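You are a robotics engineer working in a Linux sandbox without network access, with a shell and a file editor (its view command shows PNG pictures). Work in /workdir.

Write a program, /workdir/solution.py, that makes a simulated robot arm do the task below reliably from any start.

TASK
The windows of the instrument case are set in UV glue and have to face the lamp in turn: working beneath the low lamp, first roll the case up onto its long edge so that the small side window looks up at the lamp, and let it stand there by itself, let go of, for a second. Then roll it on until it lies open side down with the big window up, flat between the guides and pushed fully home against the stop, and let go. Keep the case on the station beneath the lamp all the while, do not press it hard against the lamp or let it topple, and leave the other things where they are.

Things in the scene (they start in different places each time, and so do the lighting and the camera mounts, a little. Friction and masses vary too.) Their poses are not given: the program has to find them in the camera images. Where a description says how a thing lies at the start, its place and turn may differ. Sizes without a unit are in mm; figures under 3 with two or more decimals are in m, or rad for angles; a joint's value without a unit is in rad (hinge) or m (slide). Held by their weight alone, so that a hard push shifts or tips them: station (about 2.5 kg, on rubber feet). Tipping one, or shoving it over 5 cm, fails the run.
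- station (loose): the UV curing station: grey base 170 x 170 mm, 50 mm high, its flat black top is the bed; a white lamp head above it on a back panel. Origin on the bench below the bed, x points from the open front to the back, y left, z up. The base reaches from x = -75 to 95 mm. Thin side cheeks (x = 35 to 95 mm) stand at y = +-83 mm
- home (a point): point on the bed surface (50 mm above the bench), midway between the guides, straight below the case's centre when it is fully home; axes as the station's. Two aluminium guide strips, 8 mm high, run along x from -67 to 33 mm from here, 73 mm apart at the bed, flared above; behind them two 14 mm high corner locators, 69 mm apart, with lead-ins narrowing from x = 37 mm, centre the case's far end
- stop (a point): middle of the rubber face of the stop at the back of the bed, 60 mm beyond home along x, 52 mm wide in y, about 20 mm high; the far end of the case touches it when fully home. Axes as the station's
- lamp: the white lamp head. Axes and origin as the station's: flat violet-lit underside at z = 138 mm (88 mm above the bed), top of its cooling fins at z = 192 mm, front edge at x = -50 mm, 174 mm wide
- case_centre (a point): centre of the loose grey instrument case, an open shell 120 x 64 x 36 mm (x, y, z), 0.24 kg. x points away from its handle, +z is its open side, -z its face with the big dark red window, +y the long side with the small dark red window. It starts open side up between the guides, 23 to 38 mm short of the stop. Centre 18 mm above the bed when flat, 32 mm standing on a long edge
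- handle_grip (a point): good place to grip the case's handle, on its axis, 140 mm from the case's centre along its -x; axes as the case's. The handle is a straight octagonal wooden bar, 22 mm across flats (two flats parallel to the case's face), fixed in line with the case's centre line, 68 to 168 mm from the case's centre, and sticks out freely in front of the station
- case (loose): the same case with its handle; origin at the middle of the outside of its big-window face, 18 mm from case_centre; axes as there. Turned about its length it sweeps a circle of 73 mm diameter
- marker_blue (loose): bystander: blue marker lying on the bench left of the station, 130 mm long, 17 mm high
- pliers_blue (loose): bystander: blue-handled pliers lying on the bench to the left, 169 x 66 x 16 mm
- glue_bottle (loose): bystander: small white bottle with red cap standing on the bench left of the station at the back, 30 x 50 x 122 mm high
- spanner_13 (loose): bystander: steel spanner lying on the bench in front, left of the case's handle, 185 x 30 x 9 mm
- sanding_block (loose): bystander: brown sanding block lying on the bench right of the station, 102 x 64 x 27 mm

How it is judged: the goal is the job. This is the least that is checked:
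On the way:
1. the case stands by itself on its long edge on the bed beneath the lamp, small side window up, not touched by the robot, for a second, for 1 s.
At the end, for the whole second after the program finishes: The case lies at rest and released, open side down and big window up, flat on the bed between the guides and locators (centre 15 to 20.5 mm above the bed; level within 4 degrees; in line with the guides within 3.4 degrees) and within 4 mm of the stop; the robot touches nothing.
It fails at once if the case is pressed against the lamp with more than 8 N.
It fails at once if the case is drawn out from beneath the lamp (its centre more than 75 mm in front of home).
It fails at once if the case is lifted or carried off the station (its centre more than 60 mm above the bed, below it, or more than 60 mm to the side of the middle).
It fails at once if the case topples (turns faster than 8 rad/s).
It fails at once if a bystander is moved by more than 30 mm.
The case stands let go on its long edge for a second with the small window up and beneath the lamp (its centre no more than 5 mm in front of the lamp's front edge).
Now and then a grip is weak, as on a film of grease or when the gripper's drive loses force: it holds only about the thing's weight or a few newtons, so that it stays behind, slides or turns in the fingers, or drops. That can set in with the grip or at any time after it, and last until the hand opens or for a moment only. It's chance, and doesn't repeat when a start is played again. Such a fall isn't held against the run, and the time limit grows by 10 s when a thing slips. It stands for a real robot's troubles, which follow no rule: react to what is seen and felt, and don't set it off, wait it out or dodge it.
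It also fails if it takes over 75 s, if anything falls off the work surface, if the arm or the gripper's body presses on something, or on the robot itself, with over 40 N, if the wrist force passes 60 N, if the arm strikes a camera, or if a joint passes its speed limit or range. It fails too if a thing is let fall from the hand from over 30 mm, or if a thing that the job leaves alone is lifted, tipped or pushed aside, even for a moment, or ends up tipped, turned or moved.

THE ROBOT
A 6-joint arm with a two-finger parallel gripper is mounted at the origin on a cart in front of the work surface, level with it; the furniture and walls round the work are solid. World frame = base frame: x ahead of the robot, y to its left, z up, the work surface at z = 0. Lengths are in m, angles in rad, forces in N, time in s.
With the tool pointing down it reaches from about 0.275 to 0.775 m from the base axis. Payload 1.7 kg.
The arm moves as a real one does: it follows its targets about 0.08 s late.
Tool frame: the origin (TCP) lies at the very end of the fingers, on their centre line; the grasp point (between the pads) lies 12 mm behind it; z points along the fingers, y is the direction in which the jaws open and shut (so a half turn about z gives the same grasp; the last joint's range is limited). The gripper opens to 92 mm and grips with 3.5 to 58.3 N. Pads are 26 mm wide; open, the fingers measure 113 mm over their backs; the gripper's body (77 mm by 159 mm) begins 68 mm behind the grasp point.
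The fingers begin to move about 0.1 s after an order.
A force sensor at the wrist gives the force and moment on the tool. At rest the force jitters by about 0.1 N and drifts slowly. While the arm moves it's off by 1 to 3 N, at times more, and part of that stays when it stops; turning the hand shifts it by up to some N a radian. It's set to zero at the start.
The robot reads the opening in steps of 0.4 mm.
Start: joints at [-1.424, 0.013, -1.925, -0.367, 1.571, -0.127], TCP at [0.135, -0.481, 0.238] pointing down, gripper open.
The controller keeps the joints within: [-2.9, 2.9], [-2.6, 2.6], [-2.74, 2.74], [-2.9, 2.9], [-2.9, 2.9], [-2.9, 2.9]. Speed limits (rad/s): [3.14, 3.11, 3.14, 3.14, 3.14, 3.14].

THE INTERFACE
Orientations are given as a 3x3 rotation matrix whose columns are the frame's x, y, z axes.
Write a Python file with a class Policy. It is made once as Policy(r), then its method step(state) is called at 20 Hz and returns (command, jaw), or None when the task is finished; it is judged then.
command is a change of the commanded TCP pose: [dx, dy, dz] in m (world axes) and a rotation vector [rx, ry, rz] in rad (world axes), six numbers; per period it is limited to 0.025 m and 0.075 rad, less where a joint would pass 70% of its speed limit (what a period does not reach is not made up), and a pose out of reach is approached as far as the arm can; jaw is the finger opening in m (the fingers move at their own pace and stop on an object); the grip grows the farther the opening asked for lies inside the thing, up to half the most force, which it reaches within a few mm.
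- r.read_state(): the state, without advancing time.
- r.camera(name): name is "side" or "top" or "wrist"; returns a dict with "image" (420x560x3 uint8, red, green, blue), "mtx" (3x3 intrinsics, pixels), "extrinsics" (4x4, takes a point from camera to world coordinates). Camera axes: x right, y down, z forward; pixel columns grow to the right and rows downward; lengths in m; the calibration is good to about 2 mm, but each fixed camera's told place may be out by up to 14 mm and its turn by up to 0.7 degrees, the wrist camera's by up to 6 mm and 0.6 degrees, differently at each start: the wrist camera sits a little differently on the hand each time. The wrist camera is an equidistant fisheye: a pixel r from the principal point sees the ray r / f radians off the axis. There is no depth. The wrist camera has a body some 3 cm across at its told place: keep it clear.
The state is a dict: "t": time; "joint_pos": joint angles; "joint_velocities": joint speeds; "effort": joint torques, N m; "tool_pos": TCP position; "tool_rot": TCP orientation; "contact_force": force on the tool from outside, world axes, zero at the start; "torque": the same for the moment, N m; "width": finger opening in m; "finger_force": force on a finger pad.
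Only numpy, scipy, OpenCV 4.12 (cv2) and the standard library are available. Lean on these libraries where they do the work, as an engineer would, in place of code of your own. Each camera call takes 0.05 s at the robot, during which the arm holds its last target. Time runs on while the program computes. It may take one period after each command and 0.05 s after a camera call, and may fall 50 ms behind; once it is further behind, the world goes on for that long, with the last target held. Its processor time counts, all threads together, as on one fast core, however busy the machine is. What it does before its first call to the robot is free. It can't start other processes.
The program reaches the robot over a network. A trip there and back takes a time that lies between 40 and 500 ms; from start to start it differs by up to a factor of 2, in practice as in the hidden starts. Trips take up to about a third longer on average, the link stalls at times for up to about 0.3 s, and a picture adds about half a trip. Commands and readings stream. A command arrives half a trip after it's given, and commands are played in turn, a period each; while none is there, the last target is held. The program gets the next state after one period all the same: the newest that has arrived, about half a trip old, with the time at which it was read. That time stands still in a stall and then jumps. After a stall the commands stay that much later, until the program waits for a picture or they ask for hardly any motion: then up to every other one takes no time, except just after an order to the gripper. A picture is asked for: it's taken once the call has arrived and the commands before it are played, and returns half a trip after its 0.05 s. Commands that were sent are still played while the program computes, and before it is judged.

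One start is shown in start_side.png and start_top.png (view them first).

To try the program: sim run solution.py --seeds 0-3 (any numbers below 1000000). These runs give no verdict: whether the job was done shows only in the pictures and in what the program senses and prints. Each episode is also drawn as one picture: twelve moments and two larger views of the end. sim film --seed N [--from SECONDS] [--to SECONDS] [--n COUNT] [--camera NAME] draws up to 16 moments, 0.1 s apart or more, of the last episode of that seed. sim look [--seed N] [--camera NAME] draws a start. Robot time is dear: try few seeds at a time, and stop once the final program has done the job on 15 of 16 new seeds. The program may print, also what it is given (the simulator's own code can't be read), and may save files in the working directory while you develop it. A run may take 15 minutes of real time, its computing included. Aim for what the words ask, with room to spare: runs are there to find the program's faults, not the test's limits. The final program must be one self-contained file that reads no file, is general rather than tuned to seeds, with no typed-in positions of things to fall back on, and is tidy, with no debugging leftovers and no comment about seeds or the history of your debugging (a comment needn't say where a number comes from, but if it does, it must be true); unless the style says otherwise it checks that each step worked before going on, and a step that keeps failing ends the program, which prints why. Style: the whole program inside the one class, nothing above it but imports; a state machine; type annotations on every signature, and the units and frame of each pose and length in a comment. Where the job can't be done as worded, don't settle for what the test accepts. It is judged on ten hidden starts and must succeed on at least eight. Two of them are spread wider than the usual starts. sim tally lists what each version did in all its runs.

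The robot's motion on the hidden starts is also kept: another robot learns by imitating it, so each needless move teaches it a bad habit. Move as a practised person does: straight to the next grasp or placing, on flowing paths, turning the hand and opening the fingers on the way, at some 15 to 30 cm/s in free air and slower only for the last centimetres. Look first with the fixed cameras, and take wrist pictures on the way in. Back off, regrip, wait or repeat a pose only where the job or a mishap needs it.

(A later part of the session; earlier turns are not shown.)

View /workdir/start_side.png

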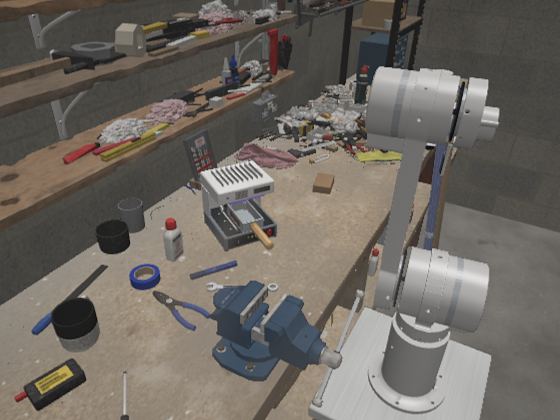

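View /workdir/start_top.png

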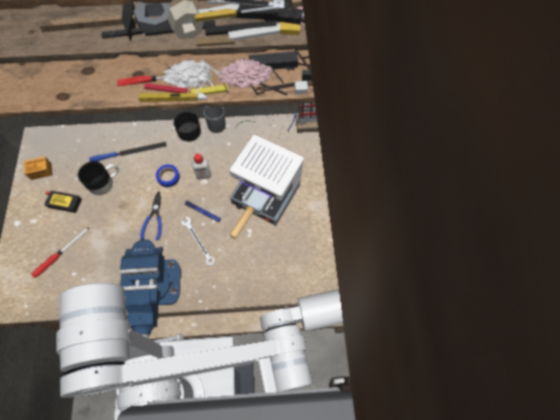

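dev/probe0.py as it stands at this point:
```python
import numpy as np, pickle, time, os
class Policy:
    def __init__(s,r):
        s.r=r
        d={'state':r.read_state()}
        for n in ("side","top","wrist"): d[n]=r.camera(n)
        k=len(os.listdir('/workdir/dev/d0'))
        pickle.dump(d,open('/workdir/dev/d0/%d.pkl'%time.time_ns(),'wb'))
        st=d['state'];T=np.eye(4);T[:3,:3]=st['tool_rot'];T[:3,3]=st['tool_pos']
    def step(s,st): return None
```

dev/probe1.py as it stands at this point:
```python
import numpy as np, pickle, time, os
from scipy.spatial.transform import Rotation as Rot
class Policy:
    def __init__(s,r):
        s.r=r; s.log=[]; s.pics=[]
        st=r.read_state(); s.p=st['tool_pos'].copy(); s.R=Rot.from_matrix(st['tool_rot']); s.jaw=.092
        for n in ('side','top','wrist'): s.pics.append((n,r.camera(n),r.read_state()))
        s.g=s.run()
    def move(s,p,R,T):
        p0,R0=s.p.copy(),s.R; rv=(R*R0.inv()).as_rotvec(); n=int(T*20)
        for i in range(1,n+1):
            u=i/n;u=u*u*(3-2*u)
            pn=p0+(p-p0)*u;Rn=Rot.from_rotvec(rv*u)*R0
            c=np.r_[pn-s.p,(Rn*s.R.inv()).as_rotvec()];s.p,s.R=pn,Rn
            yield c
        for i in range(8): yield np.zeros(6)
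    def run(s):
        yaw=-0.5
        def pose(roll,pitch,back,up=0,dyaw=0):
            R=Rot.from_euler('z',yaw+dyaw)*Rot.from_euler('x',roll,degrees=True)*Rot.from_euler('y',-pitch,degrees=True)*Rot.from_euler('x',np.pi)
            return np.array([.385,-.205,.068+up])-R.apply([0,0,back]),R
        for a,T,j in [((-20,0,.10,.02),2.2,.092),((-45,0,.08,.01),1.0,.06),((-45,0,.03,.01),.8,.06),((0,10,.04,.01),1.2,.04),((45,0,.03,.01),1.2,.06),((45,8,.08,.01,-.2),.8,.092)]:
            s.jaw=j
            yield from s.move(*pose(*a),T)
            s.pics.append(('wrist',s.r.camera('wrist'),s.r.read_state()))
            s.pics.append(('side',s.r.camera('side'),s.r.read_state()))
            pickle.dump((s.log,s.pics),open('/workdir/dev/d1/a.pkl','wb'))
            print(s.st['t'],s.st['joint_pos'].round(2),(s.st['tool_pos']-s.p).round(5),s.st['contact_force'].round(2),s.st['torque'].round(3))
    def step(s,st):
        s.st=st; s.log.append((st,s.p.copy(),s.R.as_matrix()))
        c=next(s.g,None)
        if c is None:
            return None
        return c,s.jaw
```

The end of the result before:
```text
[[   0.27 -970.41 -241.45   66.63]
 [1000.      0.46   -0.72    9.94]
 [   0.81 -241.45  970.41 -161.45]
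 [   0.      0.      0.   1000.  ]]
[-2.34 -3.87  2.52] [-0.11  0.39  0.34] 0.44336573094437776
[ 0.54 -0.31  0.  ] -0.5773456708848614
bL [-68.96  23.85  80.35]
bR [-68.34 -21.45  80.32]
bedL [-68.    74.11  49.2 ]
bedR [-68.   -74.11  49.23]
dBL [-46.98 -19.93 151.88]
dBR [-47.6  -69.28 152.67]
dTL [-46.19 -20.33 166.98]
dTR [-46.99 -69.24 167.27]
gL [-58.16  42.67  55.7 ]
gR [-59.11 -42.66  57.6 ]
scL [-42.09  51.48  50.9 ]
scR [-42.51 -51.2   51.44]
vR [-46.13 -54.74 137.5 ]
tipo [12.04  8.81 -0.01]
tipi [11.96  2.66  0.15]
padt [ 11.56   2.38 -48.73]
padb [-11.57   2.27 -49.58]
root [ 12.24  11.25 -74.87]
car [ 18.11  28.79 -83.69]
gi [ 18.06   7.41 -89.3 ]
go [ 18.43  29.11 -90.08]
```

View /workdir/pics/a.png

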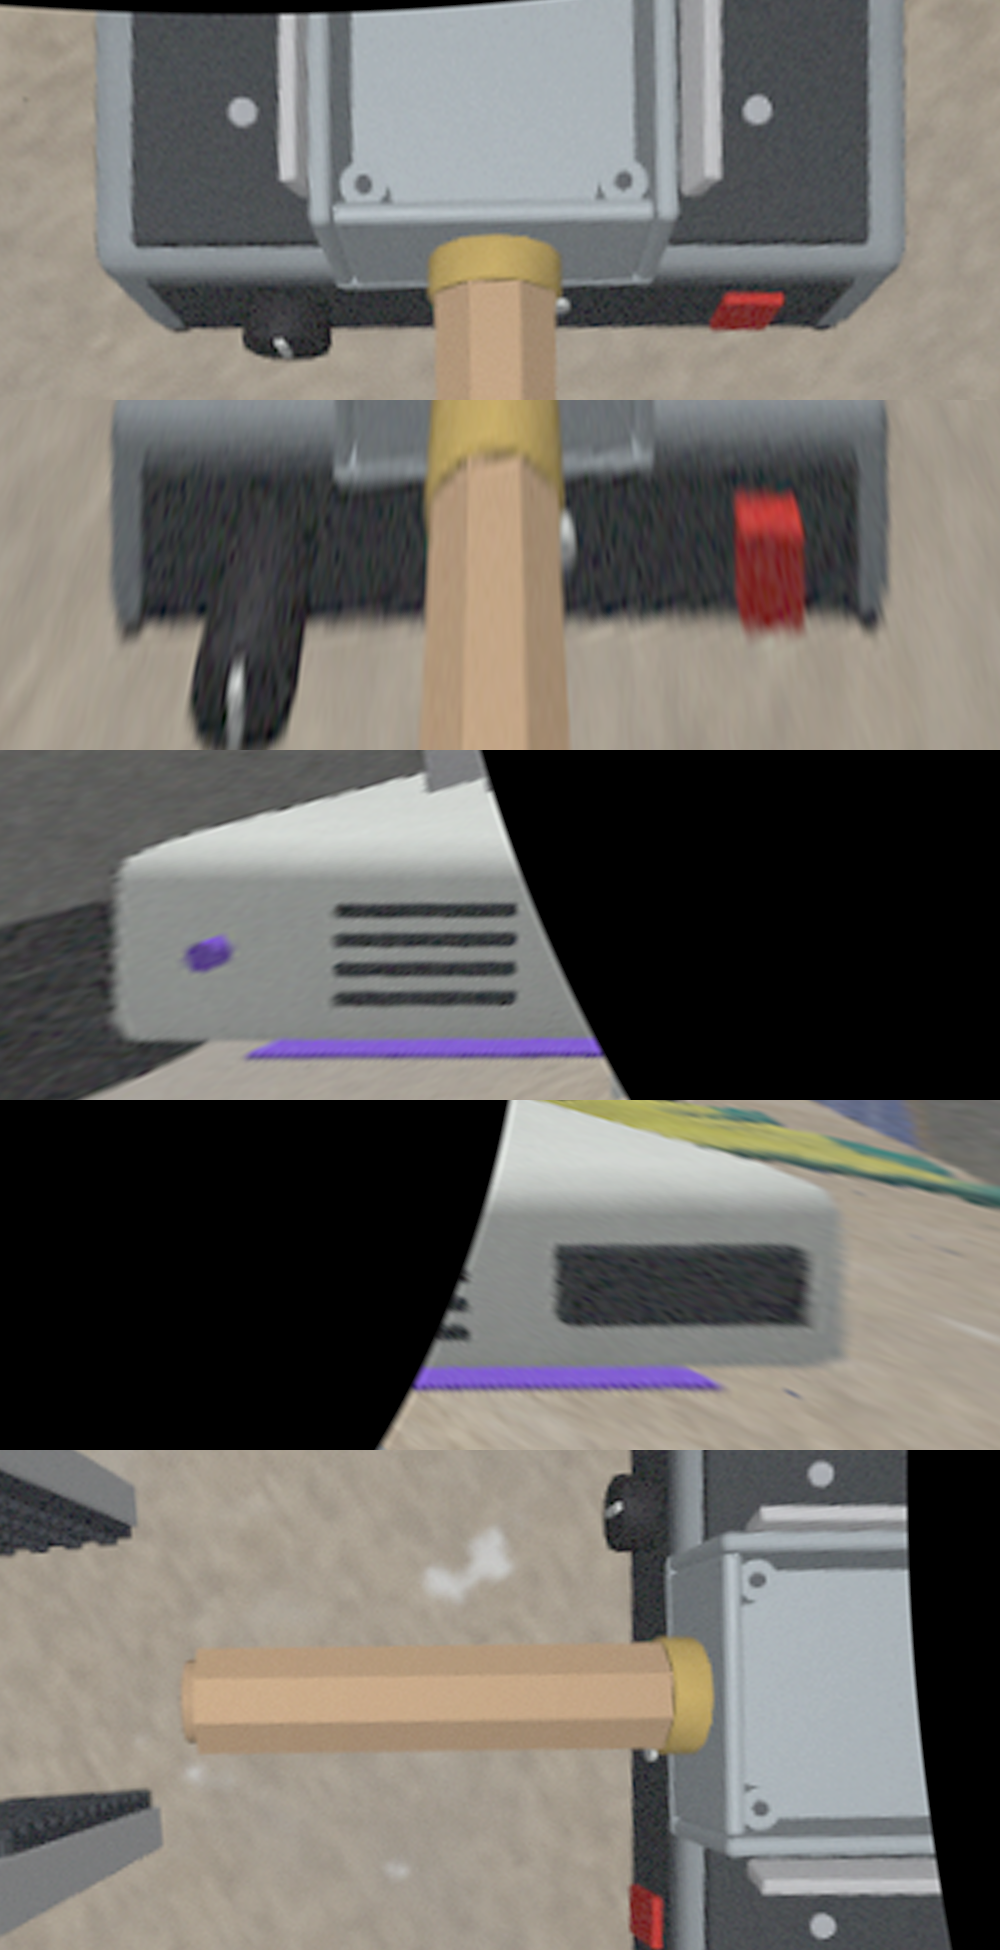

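```bash
cd /workdir; cat > solution.py <<'E'
from typing import Any, Callable, Generator, Optional, Sequence

import cv2
import numpy as np
from scipy.optimize import least_squares
from scipy.spatial.transform import Rotation


class Policy:
    """Rolls the case onto its edge, lets it stand, rolls it face up and pushes it home.

    The hand takes the octagonal handle by two slanted flats, 45 degrees to the left of
    upright, and carries it to 45 degrees to the right: one grip for each quarter turn.
    Station, case and the wrist camera's mount are found by fitting their edges to pictures.

    Lengths are in m, angles in rad, forces in N, times in s; a pose is a 4x4 matrix. Frames:
      world    the robot's base.
      station  on the bench below home; x to the back, y left, z up.
      case     at the case's centre; x away from the handle, y small window, z open side.
      tool     at the TCP; z along the fingers, y across the jaws, x to the camera's side.
      hand     the tool frame moved back to where the handle's axis lies between the pads.
    A "roll" is a turn about the station's x axis: the case starts at 0 and ends at pi.
    """

    Action = tuple[np.ndarray, float]
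    Motion = Generator[Action, None, bool]
    State = Generator[Action, None, str]

    PERIOD = 0.05                    # s
    QUARTER = np.pi / 2              # rad

    # Things
    BED = 0.050                      # m, station z of the bed
    STRIP = (-0.0545, 0.138)         # m, station x and z of the lamp's violet strip
    HALF_CASE = (0.060, 0.032, 0.018)  # m, case frame
    HANDLE_WIDTH = 0.022             # m across flats
    START_X = -0.030                 # m, station x about which the case's centre starts

    # Grip
    GRIP_X = -0.130                  # m, case x of the grip
    GRIP_DEPTH = 0.014               # m from the TCP back to the handle's axis
    JAW_OPEN = 0.052                 # m
    JAW_FIRM = 0.010                 # m
    JAW_LIGHT = 0.0212               # m; lets the handle slide before the station would
    STAND_OFF = 0.060                # m back along the fingers, for the look on the way in
    HAND_ROLLS = np.radians([-52.0, 56.0])  # rad; the hand clears the bench within these
    WRIST_HEIGHT = 0.225             # m, world z above which joint 4 clears the bench's fixtures

    # Placing
    STAND_X = -0.020                 # m, station x of the standing case's centre
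    LAND_X = -0.028                  # m, the same when laid flat: just short of the locators
    CLEARANCE = 0.004                # m between case and bed while it rolls
    STAND_TIME = 1.3                 # s
    FORCE_LIMIT = 14.0               # N of change that ends a move
    MAX_VISITS = 7                   # times a state may be entered

    # Edge contrasts: weights on (brightness, red share, green share, blue share), inside
    # minus outside, scaled so that a clear edge gives 1. ANY takes an edge of either sign.
    BRIGHT = (1 / 25, 0, 0, 0)
    DARK = (-1 / 25, 0, 0, 0)
    WOOD = (0, 16, 0, -16)
    RED = (0, 8, -8, 0)
    VIOLET = (0, 0, -10, 10)
    ANY = (0, 0, 0, 0)

    def __init__(self, r: Any) -> None:
        self.r = r
        self._build_models()
        self.state = r.read_state()
        self.target = self._tool()           # world pose of the tool as commanded
        self.jaw = float(self.state["width"])  # m, opening asked for
        self.station = np.eye(4)             # world pose
        self.case = np.eye(4)                # world pose, as last seen or placed
        self.held = np.eye(4)                # pose of the case in the hand frame
        self.told_mount = np.eye(4)          # tool pose of the wrist camera, as told
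        self.mount = np.eye(4)               # the same, as fitted
        self.calibrated = False
        self.lean = 0.0                      # rad by which the hand leans away from the lamp
        self.released_at = 0.0               # s
        self.has_stood = False
        self.failure = ""
        self.machine = self._run()

    def step(self, state: dict) -> Optional[Action]:
        self.state = state
        return next(self.machine, None)

    #STATES

    # ------------------------------------------------------------------ geometry

    @staticmethod
    def _pose(shift: Sequence[float] = (0, 0, 0), turn: Sequence[float] = (0, 0, 0)) -> np.ndarray:
        """Pose from a shift (m) and a rotation vector (rad), both in the parent frame."""
        pose = np.eye(4)
        pose[:3, :3] = cv2.Rodrigues(np.asarray(turn, float))[0]
        pose[:3, 3] = shift
        return pose

    @staticmethod
    def _apply(pose: np.ndarray, points: np.ndarray) -> np.ndarray:
        """Points (m) of a pose's own frame in its parent frame; poses may be stacked."""
        return points @ np.swapaxes(pose[..., :3, :3], -1, -2) + pose[..., None, :3, 3]

    def _tool(self) -> np.ndarray:
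        """World pose of the tool as measured."""
        pose = np.eye(4)
        pose[:3, :3], pose[:3, 3] = self.state["tool_rot"], self.state["tool_pos"]
        return pose

    def _rest_height(self, roll: float) -> float:
        """Station z (m) of the case's centre when it touches the bed at this roll (rad)."""
        _, half_y, half_z = self.HALF_CASE
        return self.BED + half_y * abs(np.sin(roll)) + half_z * abs(np.cos(roll))

    def _case_coords(self) -> np.ndarray:
        """The case in the station frame: x, y, z (m), roll, pitch, yaw (rad)."""
        pose = np.linalg.inv(self.station) @ self.case
        roll, pitch, yaw = Rotation.from_matrix(pose[:3, :3]).as_euler("xyz")
        roll = (roll + 0.75 * np.pi) % (2 * np.pi) - 0.75 * np.pi
        return np.array([*pose[:3, 3], roll, pitch, yaw])

    def _case_pose(self, coords: np.ndarray) -> np.ndarray:
        """World pose of the case from its station x, y, z (m), roll, pitch, yaw (rad)."""
        return self.station @ self._pose(coords[:3], Rotation.from_euler("xyz", coords[3:]).as_rotvec())

    # ------------------------------------------------------------------ edge models
    # A model is an array (samples, 6, 4), in its body's frame. A sample's rows are: its point,
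    # the edge's direction, the direction into its face, that face's normal, the normal of the
    # face beyond (zero for a marking), and its contrast. Models are written in mm, kept in m.

    @staticmethod
    def _edge(start: Sequence[float], end: Sequence[float], inward: Sequence[float],
              normal: Sequence[float], contrast: Sequence[float],
              beyond: Sequence[float] = (0, 0, 0)) -> np.ndarray:
        """Samples along a straight edge from start to end (mm, body frame)."""
        span = np.subtract(end, start)
        length = np.linalg.norm(span)
        count = max(1, round(length / 3))
        samples = np.zeros((count, 6, 4))
        samples[:, 0, :3] = (start + np.outer(np.arange(count) + 0.5, span) / count) / 1000
        samples[:, 1:5, :3] = span / length, inward, normal, beyond
        samples[:, 5] = contrast
        return samples

    def _patch(self, low: Sequence[float], high: Sequence[float], normal: Sequence[float],
               contrast: Sequence[float]) -> np.ndarray:
        """Border of a marking, a rectangle between two corners (mm, body frame)."""
        sides = np.diag(np.subtract(high, low).astype(float))
        u, v = sides[sides.any(axis=1)]
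        corners = np.add(low, [0 * u, u, u + v, v, 0 * u])
        return np.concatenate([self._edge(a, b, inward / np.linalg.norm(inward), normal, contrast)
                               for a, b, inward in zip(corners, corners[1:], (v, -u, -v, u))])

    def _prism(self, profile: np.ndarray, near: float, far: float,
               contrast: Sequence[float]) -> np.ndarray:
        """Edges of a bar from x = near to far with an anticlockwise y-z profile (mm, body frame)."""
        ring = np.c_[np.zeros(len(profile)), profile]
        along = np.roll(ring, -1, axis=0) - ring
        along /= np.linalg.norm(along, axis=1, keepdims=True)
        x = np.array([1.0, 0, 0])
        normals = np.cross(along, x)
        edges = []
        for i, (a, b) in enumerate(zip(ring, np.roll(ring, -1, axis=0))):
            normal, following = normals[i], normals[(i + 1) % len(ring)]
            edges += [self._edge(a + near * x, a + far * x, along[i], normal, contrast, normals[i - 1]),
                      self._edge(b + near * x, b + far * x, -along[i], normal, contrast, following)]
            for end, out in ((near * x, -x), (far * x, x)):
                edges += [self._edge(a + end, b + end, -out, normal, contrast, out),
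                          self._edge(a + end, b + end, -normal, out, contrast, normal)]
        return np.concatenate(edges)

    def _build_models(self) -> None:
        """Edge models and the boxes that can hide them (mm, each in its body's frame)."""
        def rectangle(half: float, low: float, high: float) -> np.ndarray:
            return np.array([(half, low), (half, high), (-half, high), (-half, low)])

        def polygon(sides: int, radius: float) -> np.ndarray:
            angles = (np.arange(sides) + 0.5) * 2 * np.pi / sides
            return radius * np.c_[np.cos(angles), np.sin(angles)]

        up, front, left = (0, 0, 1), (-1, 0, 0), (0, 1, 0)
        bed, display = (self._patch((-76.5, -75, 50), (75, 75, 50), up, self.DARK),
                        self._patch((-55.3, -70, 152.5), (-55.3, -20, 167.5), front, self.DARK))
        strip = self._edge((-54.5, -55, 138), (-54.5, 55, 138), up, front, self.VIOLET)
        guides = [self._edge((-67, side * 43, 57.5), (33, side * 43, 57.5), (0, -side, 0),
                             (0, -side * 0.5, 0.87), self.BRIGHT) for side in (-1, 1)]
        self.station_marks = np.concatenate([bed, display, strip, *guides])
        self.station_outline = np.concatenate([
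            bed, display, self._prism(rectangle(83, 3, 48), -78, 88, self.DARK),
            self._patch((-53, -85, 180), (90, 85, 180), up, self.BRIGHT)])
        self.handle_edges = np.concatenate([self._prism(polygon(8, 11.9), -166, -68, self.WOOD),
                                            self._prism(polygon(16, 12.6), -68, -60, self.WOOD)])
        self.shell_edges = np.concatenate([
            self._prism(rectangle(31.6, -17.6, 17.6), -59.6, 59.6, self.ANY),
            self._patch((-35, 32.3, -8), (35, 32.3, 8), left, self.RED),
            self._patch((-45, -22, -18.3), (45, 22, -18.3), (0, 0, -1), self.RED)])
        outer = (1, 0, 0)
        self.finger_edges = np.concatenate([
            self._edge((12, 2.7, 0), (12, 8.8, 0), (0, 0, -1), outer, self.ANY),
            self._edge((12, 8.8, 0), (12.2, 11.2, -74.9), (0, -1, 0), outer, self.ANY),
            self._edge((11.6, 2.4, -2), (11.6, 2.4, -48), (0, -1, 0), outer, self.DARK),
            self._edge((11.6, 2.3, -48.8), (-11.6, 2.3, -49.5), (0, -1, 0), (0, 0, -1), self.DARK),
            self._edge((18.1, 10, -83.7), (18.1, 28, -83.7), (0, 0, -1), outer, self.ANY),
            self._edge((18.1, 8, -89.4), (18.4, 28, -90), (0, 0, -1), outer, self.DARK)])
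        self.station_boxes = np.array([[(-79, -84, 0), (90, 84, 49)], [(-54, -86, 141), (92, 86, 180)],
                                       [(30, -84, 50), (90, 84, 141)]]) / 1000
        self.case_boxes = np.array([[(-59, -31, -17), (59, 31, 17)],
                                    [(-166, -9, -9), (-60, 9, 9)]]) / 1000

    def _hand_model(self) -> tuple[np.ndarray, np.ndarray]:
        """Edges of both fingers at their present opening, and the hand's boxes (m, tool frame)."""
        half = self.state["width"] / 2
        finger = self.finger_edges.copy()
        finger[:, 0, 1] += half
        mirrored = finger.copy()
        mirrored[:, :5, 1] *= -1
        boxes = np.array([[(-0.011, half + 0.003, -0.08), (0.011, half + 0.008, -0.001)],
                          [(-0.011, -half - 0.008, -0.08), (0.011, -half - 0.003, -0.001)],
                          [(-0.0385, -0.08, -0.15), (0.032, 0.08, -0.108)]])
        return np.concatenate([finger, mirrored]), boxes

    # ------------------------------------------------------------------ vision
    # A scene is a dict of world poses: "camera", "station", "case" and, for the wrist, "tool".
    # Parts are a dict of edge models under the same names.

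    def _view(self, name: str) -> dict:
        """A picture, with its brightness and colour shares."""
        view = dict(self.r.camera(name), fisheye=name == "wrist")
        rgb = cv2.GaussianBlur(view["image"].astype(np.float32), (0, 0), 0.7)
        total = cv2.transform(rgb, np.ones((1, 3)))
        view["features"] = cv2.merge([total / 3, *cv2.split(rgb / (total[..., None] + 30))])
        return view

    @staticmethod
    def _project(view: dict, points: np.ndarray) -> np.ndarray:
        """Pixels of points (m, camera frame)."""
        if view["fisheye"]:
            radius = np.hypot(points[..., :1], points[..., 1:2]) + 1e-9
            scale = np.arctan2(radius, points[..., 2:]) / radius
        else:
            scale = 1 / points[..., 2:]
        return points[..., :2] * scale * np.diag(view["mtx"])[:2] + view["mtx"][:2, 2]

    def _hidden(self, scene: dict, points: np.ndarray) -> np.ndarray:
        """Which points (m, world) lie behind a box of the station, the case or the hand."""
        solids = {"station": self.station_boxes, "case": self.case_boxes, "tool": self._hand_model()[1]}
        hidden = np.zeros(len(points), bool)
        for body in solids.keys() & scene.keys():
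            inverse = np.linalg.inv(scene[body])
            eye = (inverse @ scene["camera"])[:3, 3]
            rays = self._apply(inverse, points) - eye
            cuts = (solids[body][:, :, None] - eye) / np.where(abs(rays) < 1e-9, 1e-9, rays)
            enter, leave = cuts.min(axis=1).max(axis=-1), cuts.max(axis=1).min(axis=-1)
            hidden |= ((enter < leave) & (enter > 0) & (enter < 0.995)).any(axis=0)
        return hidden

    def _visible(self, view: dict, scene: dict, body: str,
                 model: np.ndarray) -> tuple[np.ndarray, np.ndarray, np.ndarray]:
        """A model's samples in sight: points (m, body frame), inward image normals, contrasts."""
        to_camera = np.linalg.inv(scene["camera"]) @ scene[body]
        sight = np.linalg.inv(to_camera)[:3, 3] - model[:, 0, :3]
        sight /= np.linalg.norm(sight, axis=1, keepdims=True)
        facing, beyond = np.einsum("nkj,nj->kn", model[:, 3:5, :3], sight)
        # Where both faces of a plain grey edge are in sight, the more upward one is the brighter.
        upward = (model[:, 3, :3] - model[:, 4, :3]) @ scene[body][2, :3]
        crease = (beyond > 0) & ~model[:, 5].any(axis=1) & (upward > 0.5)
        keep = (facing > 0) & ((beyond <= 0) | crease)
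        model, crease = model[keep], crease[keep]
        points = model[:, 0, :3]
        pixels, along, inward = (self._project(view, self._apply(to_camera, points + 1e-4 * offset))
                                 for offset in (0, model[:, 1, :3], model[:, 2, :3]))
        normals = (along - pixels)[:, ::-1] * (1, -1)
        normals *= np.sign(np.sum(normals * (inward - pixels), axis=1, keepdims=True))
        normals /= np.linalg.norm(normals, axis=1, keepdims=True) + 1e-12
        keep = np.all((pixels > 4) & (pixels < np.subtract(view["image"].shape[1::-1], 5)), axis=1)
        keep &= ~self._hidden(scene, self._apply(scene[body], points))
        contrasts = np.where(crease[:, None], self.BRIGHT, model[:, 5])
        return points[keep], normals[keep], contrasts[keep]

    @staticmethod
    def _response(view: dict, pixels: np.ndarray, normals: np.ndarray, contrasts: np.ndarray,
                  reach: float) -> np.ndarray:
        """Strength of the expected edges at pixels (trials, samples, 2), across +-reach pixels."""
        if not pixels.size:
            return np.zeros(pixels.shape[:2])
        inside, outside = (cv2.remap(view["features"], (pixels + side * reach * normals).astype(np.float32),
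                                     None, cv2.INTER_LINEAR, borderMode=cv2.BORDER_REPLICATE)
                           for side in (1, -1))
        change = inside - outside
        unsigned = np.hypot(change[..., 0] / 20, 10 * (change[..., 1] - change[..., 3]))
        return np.where(contrasts.any(axis=1), np.einsum("tnc,nc->tn", change, contrasts), unsigned)

    def _search(self, view: dict, scene: dict, body: str, model: np.ndarray,
                moves: np.ndarray) -> np.ndarray:
        """World pose of a body after that one of the moves (poses, its own frame) which fits best."""
        points, normals, contrasts = self._visible(view, scene, body, model)
        to_camera = np.linalg.inv(scene["camera"]) @ scene[body] @ moves
        pixels = self._project(view, self._apply(to_camera, points))
        scores = np.tanh(self._response(view, pixels, normals, contrasts, 2.5)).sum(axis=1)
        return scene[body] @ moves[np.argmax(scores)]

    @staticmethod
    def _grid(xs: Sequence[float], ys: Sequence[float], yaws: Sequence[float]) -> np.ndarray:
        """Poses for all the given x and y shifts (m) and turns about z (rad)."""
        x, y, yaw = (axis.ravel() for axis in np.meshgrid(xs, ys, yaws))
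        poses = np.tile(np.eye(4), (len(x), 1, 1))
        poses[:, :3, :3] = Rotation.from_euler("z", yaw[:, None]).as_matrix()
        poses[:, 0, 3], poses[:, 1, 3] = x, y
        return poses

    def _match(self, view: dict, scene: dict, body: str, model: np.ndarray, radius: int) -> dict:
        """Finds each visible sample's edge within radius pixels along its normal."""
        points, normals, contrasts = self._visible(view, scene, body, model)
        pixels = self._project(view, self._apply(np.linalg.inv(scene["camera"]) @ scene[body], points))
        offsets = np.arange(-radius, radius + 0.01, 0.25)
        response = self._response(view, pixels + offsets[:, None, None] * normals, normals, contrasts, 1.0)
        best = np.argmax(response * np.exp(-0.3 * (offsets[:, None] / radius) ** 2), axis=0)
        strength = np.clip(2 * response[best, np.arange(len(best))] - 0.3, 0, 1)
        strength[abs(offsets[best]) >= radius] = 0
        return {"points": points, "normals": normals, "offsets": offsets[best], "strength": strength,
                "pixels": pixels + offsets[best, None] * normals}

    def _refine(self, view: dict, scene: dict, parts: dict, spreads: dict,
                radii: Sequence[int]) -> dict:
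        """Fits the poses named in spreads, which gives how far each may be out (m, rad, own frame).

        Returns for each part the share of its visible edges that were found in place.
        """
        start = dict(scene)
        spread = np.array(list(spreads.values()), float)

        def moved(x: np.ndarray) -> dict:
            return start | {body: start[body] @ self._pose(move[:3], move[3:])
                            for body, move in zip(spreads, x.reshape(-1, 6) * spread)}

        def misfit(x: np.ndarray) -> np.ndarray:
            trial = moved(x)
            to_camera = np.linalg.inv(trial["camera"])
            terms = [x]
            for body, match in matches.items():
                pixels = self._project(view, self._apply(to_camera @ trial[body], match["points"]))
                terms.append(match["weights"] * np.sum((pixels - match["pixels"]) * match["normals"], axis=1))
            return np.concatenate(terms)

        x = np.zeros(spread.size)
        for radius in radii:
            matches = {body: self._match(view, scene, body, model, radius) for body, model in parts.items()}
            for match in matches.values():
                match["weights"] = 0.7 * match["strength"] / np.hypot(1, 2.5 * match["offsets"] / radius)
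            x = least_squares(misfit, x, method="lm", ftol=1e-2, xtol=1e-2).x
            scene.update(moved(x))
        return {body: float(np.sum((match["strength"] > 0.3) & (abs(match["offsets"]) < 1.3))
                            / max(len(match["offsets"]), 20)) for body, match in matches.items()}

    def _strip_guesses(self, view: dict) -> list[np.ndarray]:
        """World poses of the station, one for each violet streak that could be the lamp's strip."""
        _, red, green, blue = cv2.split(view["features"])
        violet = np.minimum(red, blue - 0.03) - green
        mask = (violet > 0.3 * violet.max()).astype(np.uint8)
        count, labels = cv2.connectedComponents(cv2.dilate(mask, np.ones((5, 5), np.uint8)))
        sizes = np.bincount(labels[mask > 0], minlength=count)
        camera, guesses = view["extrinsics"], []
        for label in np.argsort(-sizes)[:3]:
            if sizes[label] < 10:
                break
            rows, columns = np.nonzero((labels == label) & (mask > 0))
            rays = np.c_[columns, rows, np.ones(len(rows))] @ (camera[:3, :3] @ np.linalg.inv(view["mtx"])).T
            spots = camera[:2, 3] + rays[:, :2] * (self.STRIP[1] - camera[2, 3]) / rays[:, 2:]
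            dx, dy, x, y = cv2.fitLine(spots.astype(np.float32), cv2.DIST_L2, 0, 1e-4, 1e-4).ravel()
            away = np.sign(dy * x - dx * y)
            guesses.append(self._pose((x, y, 0), (0, 0, np.arctan2(-dx * away, dy * away)))
                           @ self._pose((-self.STRIP[0], 0, 0)))
        return guesses

    def _find_station(self, view: dict) -> tuple[float, np.ndarray]:
        """How well (0 to 1) a fixed camera sees the station, and the station's world pose."""
        moves = self._grid(np.linspace(-0.012, 0.012, 5), np.linspace(-0.03, 0.03, 11), np.linspace(-0.1, 0.1, 5))
        start = self._pose((self.START_X, 0, self._rest_height(0)))
        best = 0.0, np.eye(4)
        for guess in self._strip_guesses(view):
            scene = {"camera": view["extrinsics"], "station": guess, "case": guess @ start}
            scene["station"] = self._search(view, scene, "station", self.station_outline[::3], moves)
            scene["case"] = scene["station"] @ start
            support = self._refine(view, scene, {"station": self.station_outline[::2]},
                                   {"station": (0.02, 0.02, 0, 0, 0, 0.1)}, (4, 3, 2))["station"]
            if support > best[0]:
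                best = support, scene["station"]
        return best

    def _find_case(self, view: dict, scene: dict) -> None:
        """Moves the scene's case onto the handle in a wrist picture, then finds its roll."""
        # The handle is sought across the line of sight, in a frame at its middle that faces the camera.
        middle = scene["case"] @ self._pose((-0.11, 0, 0))
        _, eye_y, eye_z = (np.linalg.inv(middle) @ scene["camera"])[:3, 3]
        facing = self._pose((-0.11, 0, 0), (np.arctan2(-eye_y, eye_z), 0, 0))
        moves = self._grid(np.linspace(-0.015, 0.015, 11), np.linspace(-0.024, 0.024, 25), np.linspace(-0.15, 0.15, 7))
        scene["case"] = self._search(view, scene, "case", self.handle_edges[::2],
                                     facing @ moves @ np.linalg.inv(facing))
        self._refine(view, scene, {"case": self.handle_edges}, {"case": (0.01, 0.01, 0.01, 0, 0.03, 0.03)}, (7, 4, 3))

        def evidence(pose: np.ndarray) -> float:
            match = self._match(view, scene | {"case": pose}, "case", self.shell_edges, 4)
            return float(np.sum(match["strength"] * np.exp(-(match["offsets"] / 3) ** 2) - 0.4))

        scene["case"] = max((scene["case"] @ self._pose(turn=(roll, 0, 0))
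                             for roll in np.radians(np.arange(-180, 180, 7.5))), key=evidence)

    def _look(self) -> bool:
        """Updates station, case and camera mount from a wrist picture; False if they are not seen."""
        view = self._view("wrist")
        self.state = self.r.read_state()
        tool = view["extrinsics"] @ np.linalg.inv(self.told_mount)
        scene = {"camera": tool @ self.mount, "tool": tool, "station": self.station, "case": self.case}
        parts = {"tool": self._hand_model()[0], "station": self.station_marks,
                 "case": np.concatenate([self.handle_edges, self.shell_edges])}
        spreads = {"camera": (0.0003,) * 3 + (0.001,) * 3, "station": (0.002, 0.002, 0, 0, 0, 0.004),
                   "case": (0.005, 0.005, 0.005, 0.1, 0.03, 0.03)}
        if not self.calibrated:
            spreads |= {"camera": (0.002,) * 3 + (0.004,) * 3, "station": (0.01, 0.01, 0, 0, 0, 0.05)}
            shifts = np.linspace(-0.008, 0.008, 17)
            seen_at = self._search(view, scene, "tool", parts["tool"][::2], np.concatenate(
                [self._pose((0, 0, depth)) @ self._grid(shifts, shifts, [0]) for depth in shifts[::2]]))
            scene["camera"] = tool @ np.linalg.inv(seen_at) @ scene["camera"]
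            self._refine(view, scene, {"tool": parts["tool"]}, {"camera": spreads["camera"]}, (4, 3, 2))
            shifts = np.linspace(-0.03, 0.03, 25)
            scene["station"] = self._search(view, scene, "station", self.station_marks[::2],
                                            self._grid(shifts, shifts, (-0.03, 0, 0.03)))
            scene["case"] = scene["station"] @ np.linalg.inv(self.station) @ self.case
        self._find_case(view, scene)
        support = self._refine(view, scene, parts, spreads, (5, 4, 3, 2, 2))
        self.dbg = view, scene, parts, support #DBG
        if min(support.values()) < 0.45:
            return False
        self.station, self.case = scene["station"], scene["case"]
        self.mount, self.calibrated = np.linalg.inv(tool) @ scene["camera"], True
        return True
E
cat > dev/util.py <<'E'
import sys,pickle,glob,cv2,time,numpy as np
sys.path.insert(0,'/workdir');sys.path.insert(0,'/workdir/dev')
from solution import Policy
from scipy.spatial.transform import Rotation as Rot
np.set_printoptions(precision=2,suppress=True,linewidth=220)
cv2.setNumThreads(1)
class R:
    def __init__(s,st): s.st=st;s.c={}
    def read_state(s): return s.st
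    def camera(s,n): return s.c[n]
def mk(st):
    if not hasattr(Policy,'_run'): Policy._run=lambda s:None
    return Policy(R(st))
def draw(p,view,scene,parts,k=2,crop=None):
    im=cv2.resize(view['image'],None,fx=k,fy=k,interpolation=cv2.INTER_CUBIC)
    for b,m in parts.items():
        M=p._match(view,scene,b,m,2)
        for q,n,o,s in zip(M['pixels'],M['normals'],M['offsets'],M['strength']):
            u=(q-o*n+.5)*k-.5
            cv2.circle(im,tuple((u*16).astype(int)),16,(0,255,0) if s>.3 and abs(o)<1.3 else (255,0,0),-1,cv2.LINE_AA,4)
    if crop is not None:
        x,y,w,h=crop;im=im[y*k:(y+h)*k,x*k:(x+w)*k]
    return im
def save(ims,n,f='a'):
    ims=ims+[ims[0]*0]*(-len(ims)%n)
    cv2.imwrite('/workdir/pics/%s.png'%f,np.vstack([np.hstack(ims[i:i+n]) for i in range(0,len(ims),n)])[...,::-1])
def xyw(T): return np.r_[T[:2,3]*1e3,np.degrees(np.arctan2(T[1,0],T[0,0]))]
def v6(T): return np.r_[T[:3,3]*1e3,np.degrees(Rot.from_matrix(T[:3,:3]).as_rotvec())]
E
cat > dev/t0.py <<'E'
from util import *
ims=[]
for i,f in enumerate(sorted(glob.glob('/workdir/dev/d0/*.pkl'))):
    d=pickle.load(open(f,'rb'));p=mk(d['state']);p.r.c=d;o=[]
    for n in('side','top'):
        t=time.time();v=p._view(n);s,T=p._find_station(v);o+=[round(s,2),xyw(T),len(p._strip_guesses(v)),round(time.time()-t,3)]
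        if i in(0,6,8,10): ims.append(draw(p,v,{'camera':v['extrinsics'],'station':T,'case':T@p._pose((-.03,0,.068))},{'station':p.station_outline},4,(180,125,140,140)))
    print(*o)
save(ims,4)
log,pics=pickle.load(open('/workdir/dev/d1/a.pkl','rb'));ims=[]
p=mk(pics[2][2]);p.r.c={n:c for n,c,s in pics[:3]};M=np.linalg.inv(p._tool())@pics[2][1]['extrinsics']
S=p._find_station(p._view('side'))[1]
for n,c,s in pics[3:]:
    if n!='wrist': continue
    p=mk(s);p.r.c={'wrist':c};p.told_mount=p.mount=M;p.station=S;p.case=S@p._pose((-.03,0,.068))
    t=time.time();ok=p._look();c=p._case_coords();print(ok,round(time.time()-t,3),p.dbg[3],xyw(p.station),c[:3]*1e3,np.degrees(c[3:]),v6(np.linalg.inv(M)@p.mount))
    ims.append(draw(p,*p.dbg[:3],2,(60,0,440,380)))
save(ims,2,'b')
E
OMP_NUM_THREADS=1 python3 dev/t0.py
```

View /workdir/pics/a.png

View /workdir/pics/b.png

```text
0.99 [ 554.99 -336.63  -24.01] 2 0.274 0.91 [ 548.3  -322.13  -24.27] 1 0.111
0.85 [ 529.95 -286.09  -33.2 ] 2 0.166 0.94 [ 554.59 -321.37  -33.11] 2 0.157
0.94 [ 573.94 -260.62  -31.41] 2 0.15 0.99 [ 578.17 -283.16  -31.48] 1 0.094
0.99 [ 611.73 -272.49  -22.79] 2 0.149 0.93 [ 603.12 -270.82  -22.5 ] 2 0.141
0.93 [ 515.44 -294.98  -31.43] 2 0.142 0.88 [ 505.06 -307.29  -31.92] 1 0.08
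0.97 [ 569.84 -277.38  -27.93] 2 0.137 0.94 [ 566.46 -290.83  -28.46] 2 0.127
0.95 [ 583.47 -147.18  -28.78] 2 0.139 0.93 [ 581.26 -161.32  -28.62] 2 0.131
0.98 [ 548.62 -235.29  -19.65] 2 0.134 0.93 [ 552.85 -228.74  -19.59] 1 0.083
0.98 [ 555.28 -290.45  -28.74] 2 0.155 0.67 [ 546.8  -289.32  -27.55] 2 0.133
0.9 [ 547.89 -175.14  -19.05] 2 0.146 0.91 [ 574.74 -210.48  -19.71] 3 0.174
0.98 [ 536.97 -321.91  -27.13] 2 0.135 0.82 [ 537.71 -351.21  -27.38] 2 0.125
0.97 [ 576.25 -205.57  -31.71] 2 0.139 0.93 [ 532.81 -204.76  -32.16] 2 0.125
0.98 [ 555.04 -305.97  -28.25] 2 0.124 0.76 [ 581.41 -298.76  -28.44] 2 0.115
0.98 [ 594.55 -278.54  -16.23] 2 0.14 0.91 [ 581.91 -280.99  -17.13] 2 0.119
True 0.606 {'tool': 0.9732142857142857, 'station': 0.987012987012987, 'case': 0.8348623853211009} [ 546.38 -317.12  -33.14] [-25.53   0.02  63.47] [-1.37  2.02 -0.02] [-1.93 -3.19  2.35  0.11  0.31  0.43]
True 0.612 {'tool': 0.9910714285714286, 'station': 0.8583333333333333, 'case': 0.9157894736842105} [ 546.53 -316.14  -33.29] [-24.69  -1.66  64.57] [-0.51  1.07  0.18] [-1.91 -3.34  2.84  0.02  0.23  0.33]
True 0.604 {'tool': 0.9910714285714286, 'station': 0.84375, 'case': 0.8731343283582089} [ 547.02 -315.16  -33.24] [-24.5   -2.5   64.89] [-0.75  0.87  0.38] [-2.16 -3.38  2.73  0.02  0.34  0.29]
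True 0.66 {'tool': 1.0, 'station': 0.9012345679012346, 'case': 0.9214659685863874} [ 546.08 -316.08  -32.77] [-24.6    1.64  66.06] [-0.23 -0.01  0.45] [-2.3  -3.05  2.92  0.12  0.42  0.34]
True 0.581 {'tool': 0.9642857142857143, 'station': 0.5892857142857143, 'case': 0.6219512195121951} [ 546.46 -318.29  -34.38] [-17.88   4.96  64.95] [51.68 -0.92  0.6 ] [-1.83 -3.25  2.74  0.08  0.23  0.34]
True 0.636 {'tool': 0.9732142857142857, 'station': 1.0, 'case': 0.8686868686868687} [ 545.02 -315.55  -32.74] [-24.34   0.3   66.86] [-2.16  0.27 -0.8 ] [-1.62 -3.49  2.42  0.02  0.2   0.39]
```

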